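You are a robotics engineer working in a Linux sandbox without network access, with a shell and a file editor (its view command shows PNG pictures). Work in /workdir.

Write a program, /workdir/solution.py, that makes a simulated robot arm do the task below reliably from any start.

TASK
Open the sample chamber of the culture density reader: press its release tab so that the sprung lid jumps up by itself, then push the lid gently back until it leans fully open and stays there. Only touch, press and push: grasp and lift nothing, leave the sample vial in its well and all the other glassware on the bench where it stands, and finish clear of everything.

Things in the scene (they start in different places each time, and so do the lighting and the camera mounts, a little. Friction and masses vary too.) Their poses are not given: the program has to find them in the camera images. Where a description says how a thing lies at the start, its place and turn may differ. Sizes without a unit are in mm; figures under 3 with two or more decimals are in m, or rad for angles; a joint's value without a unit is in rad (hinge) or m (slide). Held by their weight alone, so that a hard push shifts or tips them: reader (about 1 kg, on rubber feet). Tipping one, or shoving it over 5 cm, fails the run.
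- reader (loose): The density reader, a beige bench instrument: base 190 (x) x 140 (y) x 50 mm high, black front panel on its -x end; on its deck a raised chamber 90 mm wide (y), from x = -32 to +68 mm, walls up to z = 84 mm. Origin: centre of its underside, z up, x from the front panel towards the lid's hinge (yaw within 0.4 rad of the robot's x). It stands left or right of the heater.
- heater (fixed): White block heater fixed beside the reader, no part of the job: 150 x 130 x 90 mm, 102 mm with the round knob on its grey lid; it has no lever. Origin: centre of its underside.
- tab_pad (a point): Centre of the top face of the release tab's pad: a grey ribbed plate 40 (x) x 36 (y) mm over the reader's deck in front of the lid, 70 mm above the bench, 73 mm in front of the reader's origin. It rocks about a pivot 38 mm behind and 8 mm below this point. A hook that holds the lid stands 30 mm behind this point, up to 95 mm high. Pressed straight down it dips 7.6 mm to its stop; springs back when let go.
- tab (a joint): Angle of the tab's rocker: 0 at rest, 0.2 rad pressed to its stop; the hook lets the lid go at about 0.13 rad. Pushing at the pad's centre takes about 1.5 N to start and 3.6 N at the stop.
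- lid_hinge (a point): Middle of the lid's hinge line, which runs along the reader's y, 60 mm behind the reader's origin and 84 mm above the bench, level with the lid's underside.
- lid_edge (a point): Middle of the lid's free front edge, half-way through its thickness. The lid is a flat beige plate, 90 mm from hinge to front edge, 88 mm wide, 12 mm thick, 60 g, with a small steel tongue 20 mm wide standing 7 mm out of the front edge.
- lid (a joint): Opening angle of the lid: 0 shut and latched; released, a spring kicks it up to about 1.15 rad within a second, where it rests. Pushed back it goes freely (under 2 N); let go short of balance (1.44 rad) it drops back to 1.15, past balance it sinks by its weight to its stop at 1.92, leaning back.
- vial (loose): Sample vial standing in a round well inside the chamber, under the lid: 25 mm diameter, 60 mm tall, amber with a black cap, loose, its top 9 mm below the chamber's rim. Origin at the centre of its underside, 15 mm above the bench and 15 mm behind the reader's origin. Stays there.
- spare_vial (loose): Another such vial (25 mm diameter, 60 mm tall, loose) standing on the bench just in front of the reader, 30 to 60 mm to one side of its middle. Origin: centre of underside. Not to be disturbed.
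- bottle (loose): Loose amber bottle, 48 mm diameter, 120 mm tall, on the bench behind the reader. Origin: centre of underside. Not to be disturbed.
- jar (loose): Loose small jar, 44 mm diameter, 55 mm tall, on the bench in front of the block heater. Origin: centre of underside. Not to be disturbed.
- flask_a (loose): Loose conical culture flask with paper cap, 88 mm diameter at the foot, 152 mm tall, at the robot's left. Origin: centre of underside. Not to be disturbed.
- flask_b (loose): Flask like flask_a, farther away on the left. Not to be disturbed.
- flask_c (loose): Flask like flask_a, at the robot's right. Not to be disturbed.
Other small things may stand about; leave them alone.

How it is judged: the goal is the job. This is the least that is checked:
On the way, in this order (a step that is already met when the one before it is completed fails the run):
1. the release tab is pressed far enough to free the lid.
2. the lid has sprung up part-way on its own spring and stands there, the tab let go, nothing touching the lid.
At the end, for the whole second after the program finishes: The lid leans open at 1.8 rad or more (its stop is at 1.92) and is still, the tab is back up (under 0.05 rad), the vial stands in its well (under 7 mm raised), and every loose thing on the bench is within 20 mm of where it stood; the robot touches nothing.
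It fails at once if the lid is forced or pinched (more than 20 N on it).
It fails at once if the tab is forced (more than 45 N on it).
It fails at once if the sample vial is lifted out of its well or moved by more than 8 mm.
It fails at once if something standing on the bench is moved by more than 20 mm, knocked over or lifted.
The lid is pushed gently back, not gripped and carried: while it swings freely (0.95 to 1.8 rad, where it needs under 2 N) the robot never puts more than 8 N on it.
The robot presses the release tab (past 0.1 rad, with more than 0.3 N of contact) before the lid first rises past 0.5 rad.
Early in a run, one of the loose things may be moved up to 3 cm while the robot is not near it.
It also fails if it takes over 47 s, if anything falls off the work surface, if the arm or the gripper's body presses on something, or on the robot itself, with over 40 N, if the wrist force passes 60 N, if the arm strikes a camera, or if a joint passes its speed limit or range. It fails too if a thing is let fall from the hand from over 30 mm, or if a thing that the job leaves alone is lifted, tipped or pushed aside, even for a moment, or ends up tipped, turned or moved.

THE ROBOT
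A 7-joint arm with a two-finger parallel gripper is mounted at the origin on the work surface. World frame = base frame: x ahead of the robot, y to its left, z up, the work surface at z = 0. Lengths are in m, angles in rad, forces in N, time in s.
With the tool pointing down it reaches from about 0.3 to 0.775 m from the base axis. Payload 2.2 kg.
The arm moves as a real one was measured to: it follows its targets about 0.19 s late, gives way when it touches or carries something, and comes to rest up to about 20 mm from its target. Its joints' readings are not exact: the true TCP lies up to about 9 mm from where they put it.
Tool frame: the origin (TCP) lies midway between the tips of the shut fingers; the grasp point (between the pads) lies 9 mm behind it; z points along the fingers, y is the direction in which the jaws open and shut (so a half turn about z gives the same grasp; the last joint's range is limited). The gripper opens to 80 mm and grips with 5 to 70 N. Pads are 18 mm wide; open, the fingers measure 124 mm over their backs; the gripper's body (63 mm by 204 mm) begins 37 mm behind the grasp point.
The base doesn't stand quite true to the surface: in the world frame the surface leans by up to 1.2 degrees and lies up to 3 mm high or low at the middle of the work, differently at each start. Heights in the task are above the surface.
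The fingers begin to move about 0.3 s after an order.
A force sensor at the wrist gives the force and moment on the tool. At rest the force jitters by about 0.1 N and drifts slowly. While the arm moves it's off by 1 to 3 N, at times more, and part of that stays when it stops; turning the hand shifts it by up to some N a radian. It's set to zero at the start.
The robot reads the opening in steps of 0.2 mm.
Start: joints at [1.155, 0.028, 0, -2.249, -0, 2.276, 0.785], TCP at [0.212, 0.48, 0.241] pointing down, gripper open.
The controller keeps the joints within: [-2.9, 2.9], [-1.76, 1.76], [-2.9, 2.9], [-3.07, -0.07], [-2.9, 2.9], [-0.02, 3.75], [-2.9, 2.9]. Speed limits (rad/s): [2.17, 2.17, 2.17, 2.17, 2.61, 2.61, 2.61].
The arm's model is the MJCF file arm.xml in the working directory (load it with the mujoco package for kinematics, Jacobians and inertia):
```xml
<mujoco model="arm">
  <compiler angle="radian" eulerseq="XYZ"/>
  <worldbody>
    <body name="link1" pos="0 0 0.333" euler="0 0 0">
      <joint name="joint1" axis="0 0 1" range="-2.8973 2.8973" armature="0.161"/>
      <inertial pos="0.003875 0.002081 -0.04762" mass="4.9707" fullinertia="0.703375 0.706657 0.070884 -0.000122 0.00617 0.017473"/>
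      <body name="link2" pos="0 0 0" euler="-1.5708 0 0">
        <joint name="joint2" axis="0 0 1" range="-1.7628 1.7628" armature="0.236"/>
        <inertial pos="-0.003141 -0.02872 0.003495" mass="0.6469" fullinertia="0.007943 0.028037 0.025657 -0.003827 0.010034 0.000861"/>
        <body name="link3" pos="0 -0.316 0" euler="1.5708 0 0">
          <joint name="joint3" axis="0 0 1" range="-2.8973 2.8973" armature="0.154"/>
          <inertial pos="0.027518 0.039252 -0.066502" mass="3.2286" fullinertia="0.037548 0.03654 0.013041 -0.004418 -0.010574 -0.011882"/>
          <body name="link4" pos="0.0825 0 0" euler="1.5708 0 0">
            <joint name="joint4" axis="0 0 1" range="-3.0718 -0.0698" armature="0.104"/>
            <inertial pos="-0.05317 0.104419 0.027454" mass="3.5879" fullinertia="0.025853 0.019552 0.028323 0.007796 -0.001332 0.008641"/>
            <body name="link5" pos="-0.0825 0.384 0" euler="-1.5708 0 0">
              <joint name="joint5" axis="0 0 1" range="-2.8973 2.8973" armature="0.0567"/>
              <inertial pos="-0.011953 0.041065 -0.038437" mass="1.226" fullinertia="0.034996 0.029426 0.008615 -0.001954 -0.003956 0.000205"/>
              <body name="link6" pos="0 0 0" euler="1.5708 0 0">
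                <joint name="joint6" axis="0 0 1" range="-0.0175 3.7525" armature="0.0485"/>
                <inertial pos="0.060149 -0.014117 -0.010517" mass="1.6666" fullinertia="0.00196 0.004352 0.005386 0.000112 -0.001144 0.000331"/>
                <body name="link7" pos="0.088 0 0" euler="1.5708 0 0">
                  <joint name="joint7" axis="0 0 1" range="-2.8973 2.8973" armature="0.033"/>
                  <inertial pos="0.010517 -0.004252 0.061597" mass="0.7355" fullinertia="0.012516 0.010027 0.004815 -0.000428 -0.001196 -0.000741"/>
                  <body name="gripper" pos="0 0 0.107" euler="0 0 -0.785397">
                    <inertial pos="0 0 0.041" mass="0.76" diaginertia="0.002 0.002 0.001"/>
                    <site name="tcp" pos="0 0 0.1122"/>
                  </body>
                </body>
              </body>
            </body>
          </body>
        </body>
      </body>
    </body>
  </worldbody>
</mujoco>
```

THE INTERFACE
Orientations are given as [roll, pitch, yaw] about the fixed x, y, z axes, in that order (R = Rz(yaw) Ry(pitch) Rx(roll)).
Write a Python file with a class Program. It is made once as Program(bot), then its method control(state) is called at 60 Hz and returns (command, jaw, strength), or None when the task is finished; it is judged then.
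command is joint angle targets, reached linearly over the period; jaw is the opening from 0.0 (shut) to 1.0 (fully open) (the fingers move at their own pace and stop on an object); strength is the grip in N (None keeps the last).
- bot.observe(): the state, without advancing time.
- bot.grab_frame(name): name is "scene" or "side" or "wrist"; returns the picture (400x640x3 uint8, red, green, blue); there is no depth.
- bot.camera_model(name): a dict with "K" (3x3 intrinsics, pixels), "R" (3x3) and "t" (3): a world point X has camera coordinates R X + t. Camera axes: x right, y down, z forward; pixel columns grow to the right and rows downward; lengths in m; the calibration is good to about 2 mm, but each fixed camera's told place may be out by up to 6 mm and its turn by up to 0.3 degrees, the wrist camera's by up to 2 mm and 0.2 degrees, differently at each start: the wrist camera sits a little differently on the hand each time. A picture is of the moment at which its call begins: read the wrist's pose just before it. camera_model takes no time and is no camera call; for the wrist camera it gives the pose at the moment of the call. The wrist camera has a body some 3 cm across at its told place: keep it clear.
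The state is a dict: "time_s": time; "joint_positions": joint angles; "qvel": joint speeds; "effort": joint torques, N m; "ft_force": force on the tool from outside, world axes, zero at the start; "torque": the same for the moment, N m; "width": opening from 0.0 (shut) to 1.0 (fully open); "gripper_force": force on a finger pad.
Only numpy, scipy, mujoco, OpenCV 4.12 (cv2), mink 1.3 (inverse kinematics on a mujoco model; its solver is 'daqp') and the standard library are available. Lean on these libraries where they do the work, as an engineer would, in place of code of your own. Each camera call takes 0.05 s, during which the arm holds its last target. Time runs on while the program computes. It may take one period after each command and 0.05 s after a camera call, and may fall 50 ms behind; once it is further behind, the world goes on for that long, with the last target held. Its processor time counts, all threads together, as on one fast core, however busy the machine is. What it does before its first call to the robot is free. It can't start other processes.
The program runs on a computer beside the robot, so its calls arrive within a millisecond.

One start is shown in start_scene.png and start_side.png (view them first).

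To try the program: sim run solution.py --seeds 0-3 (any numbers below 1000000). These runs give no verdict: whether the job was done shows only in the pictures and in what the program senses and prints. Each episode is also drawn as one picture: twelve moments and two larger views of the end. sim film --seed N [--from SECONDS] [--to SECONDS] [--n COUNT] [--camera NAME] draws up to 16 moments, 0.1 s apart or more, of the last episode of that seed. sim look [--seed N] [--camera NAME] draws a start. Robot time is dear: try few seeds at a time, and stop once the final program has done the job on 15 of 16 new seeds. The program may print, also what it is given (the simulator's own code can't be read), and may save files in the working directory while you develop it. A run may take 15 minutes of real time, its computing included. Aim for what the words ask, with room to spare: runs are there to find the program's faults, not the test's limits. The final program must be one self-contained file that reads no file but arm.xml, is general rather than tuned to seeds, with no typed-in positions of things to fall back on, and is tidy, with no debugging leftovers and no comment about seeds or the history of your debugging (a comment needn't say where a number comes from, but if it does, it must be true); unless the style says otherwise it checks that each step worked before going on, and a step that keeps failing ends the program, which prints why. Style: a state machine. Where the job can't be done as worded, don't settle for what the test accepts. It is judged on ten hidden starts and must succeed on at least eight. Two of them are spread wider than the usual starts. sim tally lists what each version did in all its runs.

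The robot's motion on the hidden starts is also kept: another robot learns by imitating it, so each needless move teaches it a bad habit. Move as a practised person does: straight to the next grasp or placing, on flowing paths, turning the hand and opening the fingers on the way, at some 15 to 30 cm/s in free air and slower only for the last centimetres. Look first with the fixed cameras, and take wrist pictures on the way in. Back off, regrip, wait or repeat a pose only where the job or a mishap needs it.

View /workdir/start_scene.png

View /workdir/start_side.png

```bash
cd /workdir; ls -la; sim --help; sim run --help; sim look --help; nproc; python -V
```

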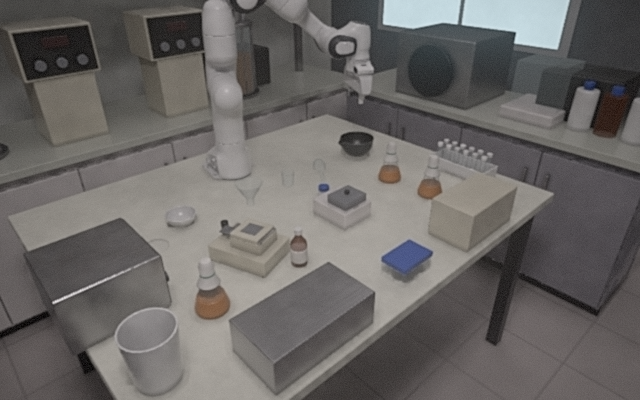

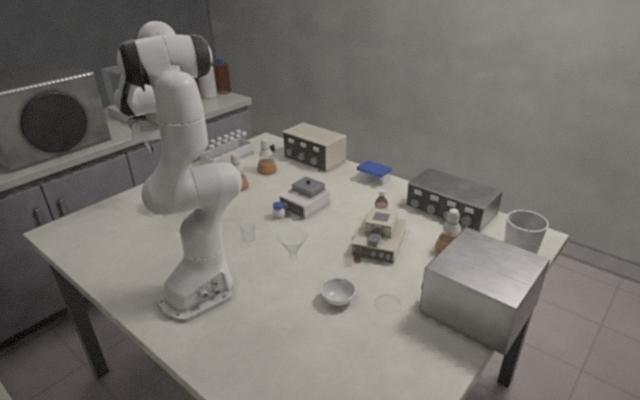

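```text
total 676
drwxr-xr-x  3 agent agent   4096 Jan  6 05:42 .
drwxr-xr-x 23 root  root    4096 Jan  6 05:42 ..
-rw-r--r--  1 agent agent   2540 Jan  1  1970 arm.xml
drwxr-xr-x  2 agent agent   4096 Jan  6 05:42 pics
-rw-r--r--  1 agent agent 355060 Jan  1  1970 start_scene.png
-rw-r--r--  1 agent agent 316147 Jan  1  1970 start_side.png
usage: sim [-h] {run,look,film,tally} ...

positional arguments:
  {run,look,film,tally}

options:
  -h, --help            show this help message and exit
usage: sim run [-h] [--seeds SEEDS] [--film] program

positional arguments:
  program

options:
  -h, --help     show this help message and exit
  --seeds SEEDS
  --film
usage: sim look [-h] [--seed SEED] [--camera CAMERA]

options:
  -h, --help       show this help message and exit
  --seed SEED
  --camera CAMERA
4
Python 3.13.15
```

```bash
cd /workdir; for s in 1 2 3; do sim look --seed $s; done; sim look --seed 1 --camera wrist; ls -la pics; sim tally
```

```text
picture: /workdir/pics/look_1.png
picture: /workdir/pics/look_2.png
picture: /workdir/pics/look_3.png
picture: /workdir/pics/look_4.png
total 1364
drwxr-xr-x 2 agent agent   4096 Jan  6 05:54 .
drwxr-xr-x 3 agent agent   4096 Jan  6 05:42 ..
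-rw-r--r-- 1 agent agent 368812 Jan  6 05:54 look_1.png
-rw-r--r-- 1 agent agent 371494 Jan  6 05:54 look_2.png
-rw-r--r-- 1 agent agent 360818 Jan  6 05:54 look_3.png
-rw-r--r-- 1 agent agent 274448 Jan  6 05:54 look_4.png
no runs yet
```

```bash
cd /workdir; python -c "
import cv2,numpy as np
I=[cv2.imread(f'pics/look_{i}.png') for i in (1,2,3,4)]
print([i.shape for i in I])
cv2.imwrite('m.png',np.vstack([np.hstack(I[:2]),np.hstack(I[2:])]))
a=cv2.imread('start_scene.png')[200:290,190:320];b=cv2.imread('start_side.png')[185:275,315:445]
cv2.imwrite('z.png',cv2.resize(np.hstack([a,b]),None,fx=6,fy=6,interpolation=cv2.INTER_CUBIC))"
```

View /workdir/m.png

View /workdir/z.png

```text
[(400, 640, 3), (400, 640, 3), (400, 640, 3), (400, 640, 3)]
```

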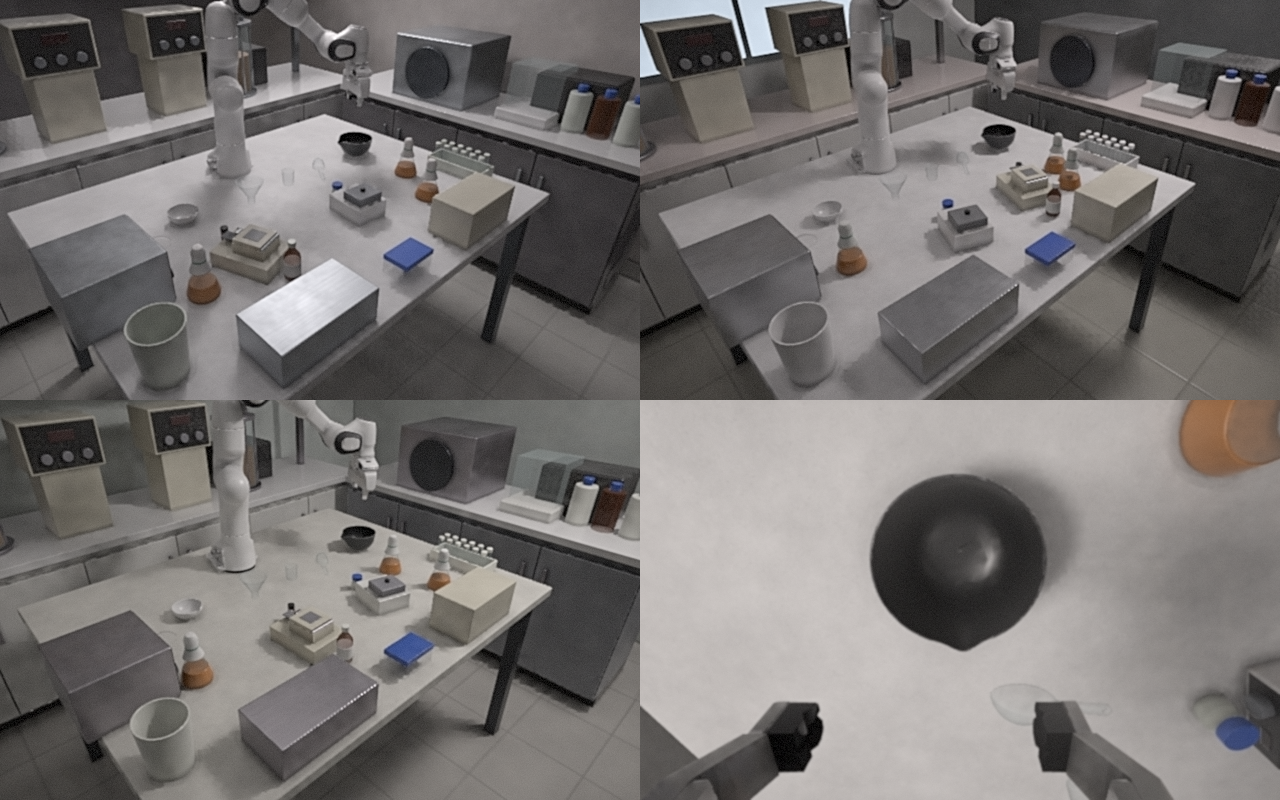

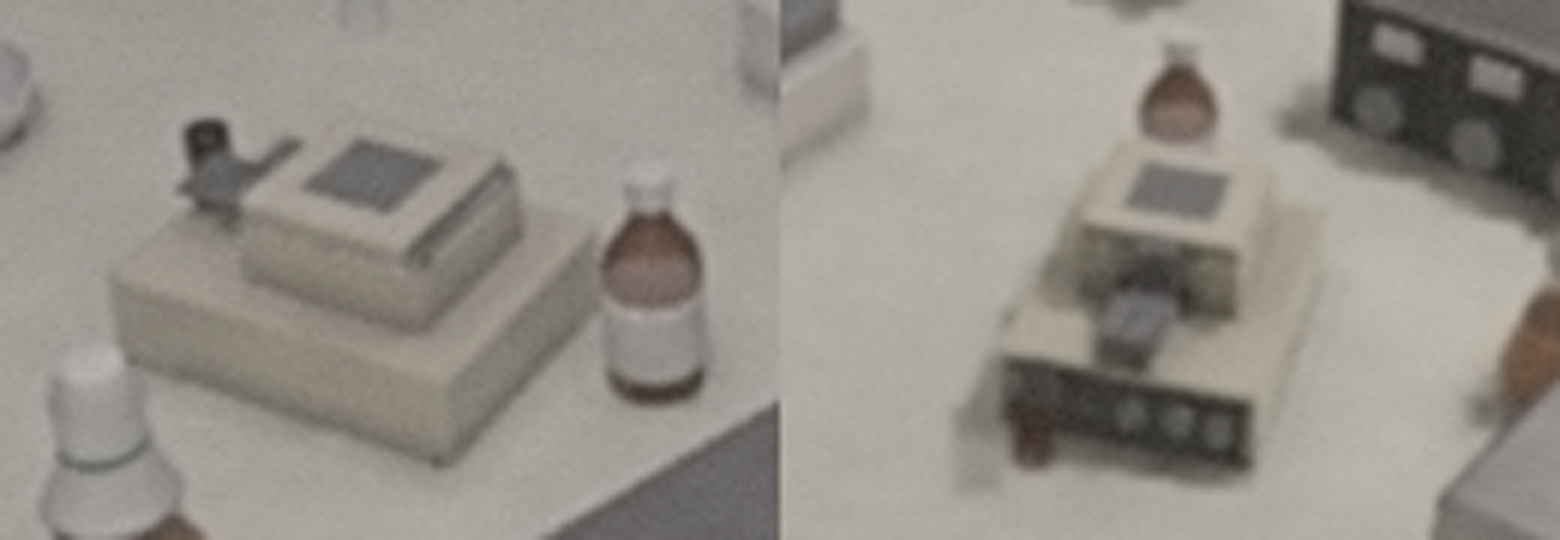

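```bash
cd /workdir; mkdir -p data; cat > probe0.py <<'E'
import numpy as np, pickle, time
class Program:
    def __init__(s,bot): s.bot=bot
    def control(s,st):
        d={}
        for n in ("scene","side","wrist"):
            m=s.bot.camera_model(n); d[n]=(s.bot.grab_frame(n),m)
        d['st']=st
        k="%06d"%(int(abs(d['scene'][1]['t'][0])*1e9)%1000000)
        pickle.dump(d,open(f'/workdir/data/f_{k}.pkl','wb')); print(k)
        return None
E
time sim run probe0.py --seeds 0-11; ls data pics
```

```text
seed 0: ran (1.45 s)
  peaks (forces smoothed over 0.04 s; joint_speed as a share of its limit): {'wrist_N': 0.04, 'joint_speed': 0.0}
  printed:
    149256
seed 1: ran (1.45 s)
  peaks (forces smoothed over 0.04 s; joint_speed as a share of its limit): {'wrist_N': 0.06, 'joint_speed': 0.0}
  printed:
    733471
seed 2: ran (1.45 s)
  peaks (forces smoothed over 0.04 s; joint_speed as a share of its limit): {'wrist_N': 0.04, 'joint_speed': 0.0}
  printed:
    269187
seed 3: ran (1.45 s)
  peaks (forces smoothed over 0.04 s; joint_speed as a share of its limit): {'wrist_N': 0.04, 'joint_speed': 0.0}
  printed:
    217804
seed 4: ran (1.45 s)
  peaks (forces smoothed over 0.04 s; joint_speed as a share of its limit): {'wrist_N': 0.05, 'joint_speed': 0.0}
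  printed:
    394526
seed 5: ran (1.45 s)
  peaks (forces smoothed over 0.04 s; joint_speed as a share of its limit): {'wrist_N': 0.06, 'joint_speed': 0.0}
  printed:
    289762
seed 6: ran (1.45 s)
  peaks (forces smoothed over 0.04 s; joint_speed as a share of its limit): {'wrist_N': 0.06, 'joint_speed': 0.0}
  printed:
    071476
seed 7: ran (1.45 s)
  peaks (forces smoothed over 0.04 s; joint_speed as a share of its limit): {'wrist_N': 0.03, 'joint_speed': 0.0}
  printed:
    644265
seed 8: ran (1.45 s)
  peaks (forces smoothed over 0.04 s; joint_speed as a share of its limit): {'wrist_N': 0.06, 'joint_speed': 0.0}
  printed:
    920584
seed 9: ran (1.45 s)
  peaks (forces smoothed over 0.04 s; joint_speed as a share of its limit): {'wrist_N': 0.05, 'joint_speed': 0.0}
  printed:
    319270
seed 10: ran (1.45 s)
  peaks (forces smoothed over 0.04 s; joint_speed as a share of its limit): {'wrist_N': 0.05, 'joint_speed': 0.0}
  printed:
    494022
seed 11: ran (1.45 s)
  peaks (forces smoothed over 0.04 s; joint_speed as a share of its limit): {'wrist_N': 0.03, 'joint_speed': 0.0}
  printed:
    213678
12 run
data:
f_071476.pkl
f_149256.pkl
f_213678.pkl
f_217804.pkl
f_269187.pkl
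f_289762.pkl
f_319270.pkl
f_394526.pkl
f_494022.pkl
f_644265.pkl
f_733471.pkl
f_920584.pkl

pics:
look_1.png
look_2.png
look_3.png
look_4.png

real	0m15.470s
user	0m0.014s
sys	0m0.022s
```

```bash
cd /workdir; i=0; for k in 149256 733471 269187 217804 394526 289762 071476 644265 920584 319270 494022 213678; do mv data/f_$k.pkl data/s$i.pkl; i=$((i+1)); done
python -c "
import cv2,numpy as np,pickle
np.set_printoptions(precision=4,suppress=True)
D=[pickle.load(open(f'data/s{i}.pkl','rb')) for i in range(12)]
for d in D[:2]:
  for n in ('scene','side','wrist'):
    m=d[n][1];R=np.array(m['R']);print(n,m.keys(),np.array(m['K']),R,-R.T@m['t'])
print(D[0]['st'])
for n,sl in (('scene',np.s_[110:330,130:510]),('side',np.s_[110:330,130:510])):
  I=[d[n][0][sl][...,::-1] for d in D]
  cv2.imwrite(n+'.png',cv2.resize(np.vstack([np.hstack(I[i:i+3]) for i in range(0,12,3)]),None,fx=1.5,fy=1.5))
"
```

View /workdir/scene.png

View /workdir/side.png

```text
scene dict_keys(['K', 'R', 't']) [[451.5519   0.     317.891 ]
 [  0.     451.5519 198.2459]
 [  0.       0.       1.    ]] [[ 0.6773  0.7356  0.0104]
 [ 0.3795 -0.3373 -0.8615]
 [-0.6303  0.5875 -0.5076]] [ 1.4211 -0.87    0.831 ]
side dict_keys(['K', 'R', 't']) [[459.3064   0.     320.8796]
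 [  0.     459.3064 199.1852]
 [  0.       0.       1.    ]] [[ 0.6694 -0.7429 -0.0006]
 [-0.3641 -0.3274 -0.8719]
 [ 0.6475  0.5839 -0.4896]] [-0.571  -0.9859  0.8915]
wrist dict_keys(['K', 'R', 't']) [[308.8026   0.     324.7687]
 [  0.     308.8026 200.2459]
 [  0.       0.       1.    ]] [[ 0.9142 -0.4053 -0.    ]
 [-0.374  -0.8438  0.3848]
 [-0.156  -0.3518 -0.923 ]] [0.2574 0.5522 0.33  ]
scene dict_keys(['K', 'R', 't']) [[451.5519   0.     317.891 ]
 [  0.     451.5519 198.2459]
 [  0.       0.       1.    ]] [[ 0.6858  0.7278 -0.0039]
 [ 0.3489 -0.3335 -0.8758]
 [-0.6387  0.5992 -0.4826]] [ 1.4367 -0.8813  0.7852]
side dict_keys(['K', 'R', 't']) [[459.3064   0.     320.8796]
 [  0.     459.3064 199.1852]
 [  0.       0.       1.    ]] [[ 0.6546 -0.7553 -0.0331]
 [-0.4079 -0.316  -0.8566]
 [ 0.6365  0.5742 -0.5149]] [-0.5564 -0.9605  0.9322]
wrist dict_keys(['K', 'R', 't']) [[308.8026   0.     324.7687]
 [  0.     308.8026 200.2459]
 [  0.       0.       1.    ]] [[ 0.9142 -0.4053 -0.    ]
 [-0.374  -0.8438  0.3848]
 [-0.156  -0.3518 -0.923 ]] [0.2574 0.5522 0.33  ]
{'time_s': 0.0, 'joint_positions': array([ 1.1549,  0.0336,  0.0001, -2.2481, -0.    ,  2.2764,  0.7854]), 'qvel': array([-0.0023, -0.0005, -0.0022,  0.0002,  0.001 ,  0.0037,  0.0004]), 'effort': array([ -0.1644, -30.3634,  -0.0928,  21.1747,   0.4694,   2.4002,
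        -0.0446]), 'ft_force': array([0., 0., 0.]), 'torque': array([-0.0026, -0.0017, -0.0039]), 'gripper_force': 0.0, 'width': 1.0012173913043478}
```

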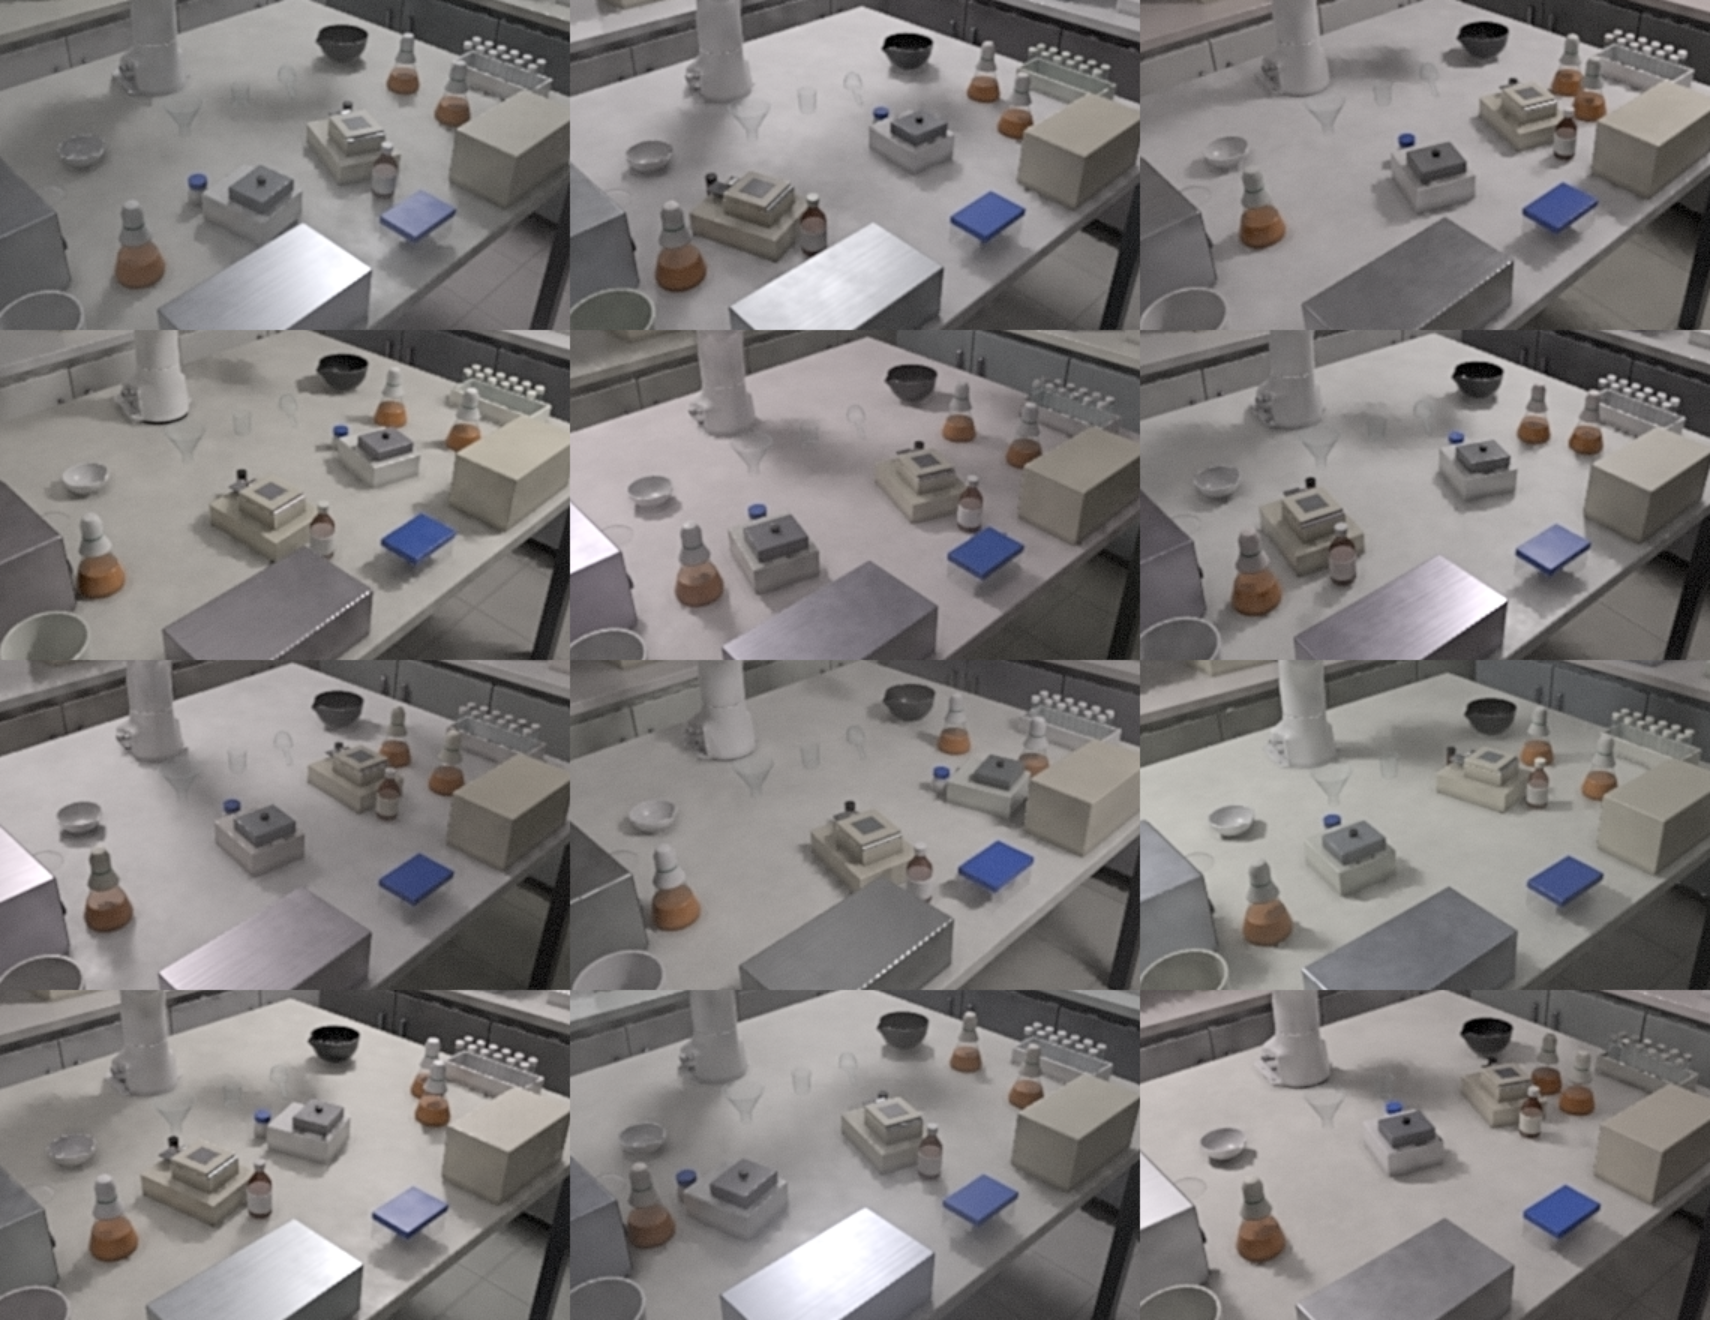

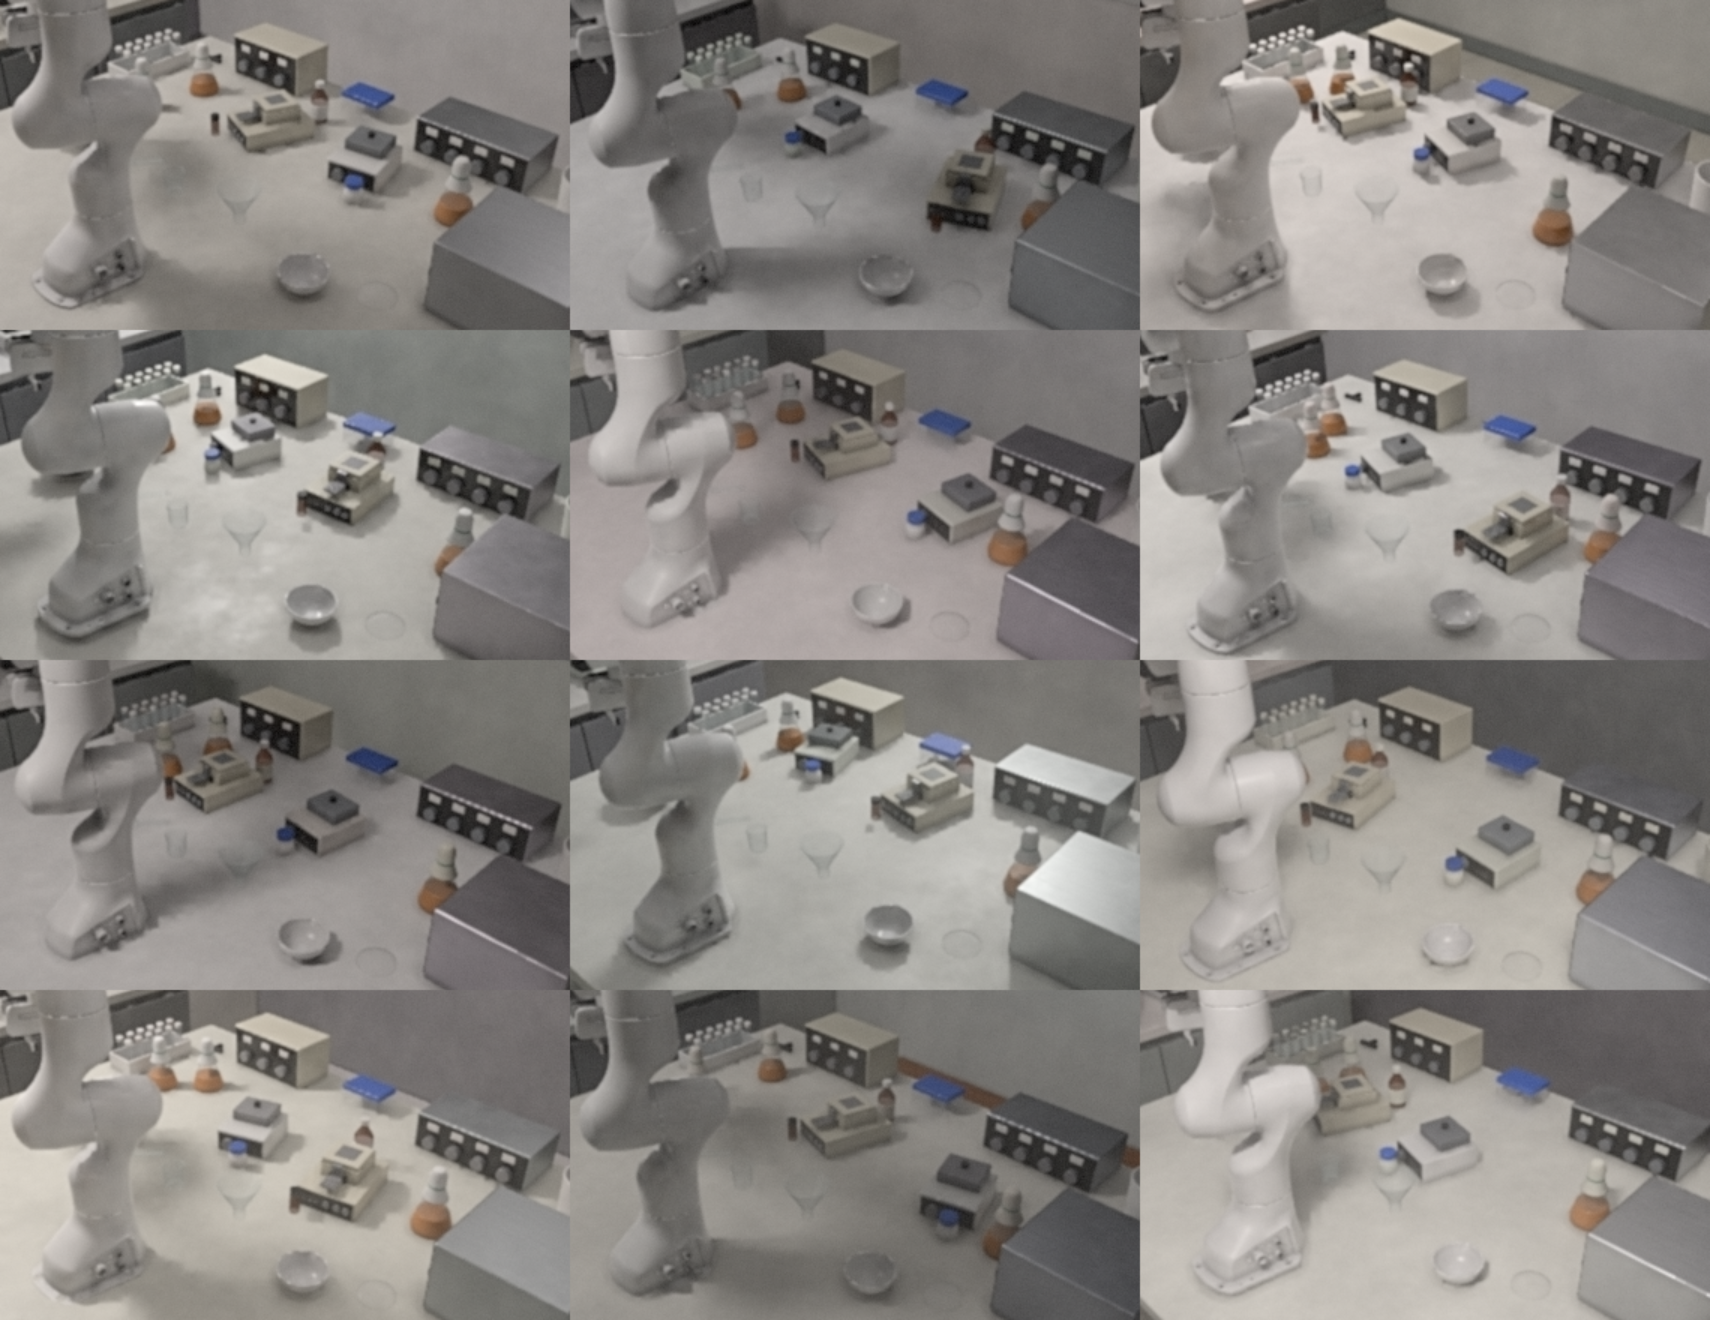

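```bash
cd /workdir; cat > t1.py <<'E'
import cv2,numpy as np,pickle
D=[pickle.load(open(f'data/s{i}.pkl','rb')) for i in range(12)]
def rect(img,m,z):
    x=np.arange(0.85,0.2,-0.002);y=np.arange(0.5,-0.5,-0.002)
    X,Y=np.meshgrid(x,y,indexing='ij');P=np.stack([X,Y,np.full_like(X,z)],-1)
    p=(P@np.array(m['R']).T+m['t'])@np.array(m['K']).T;p=(p[...,:2]/p[...,2:]).astype('f4')
    return cv2.remap(img,p,None,cv2.INTER_CUBIC)
rows=[]
for i in (1,4,8,11):
    r=[]
    for n in ('scene','side'):
        im,m=D[i][n];a=rect(im,m,0.096);f=np.log(cv2.GaussianBlur(a.astype('f4'),(0,0),1)+8)
        ye=(f[...,0]+f[...,1])/2-f[...,2]
        r+=[a[...,::-1],cv2.cvtColor(np.clip(ye*800,0,255).astype('u1'),cv2.COLOR_GRAY2BGR)]
    rows.append(np.hstack(r))
cv2.imwrite('m.png',np.vstack(rows))
E
python t1.py
```

View /workdir/m.png

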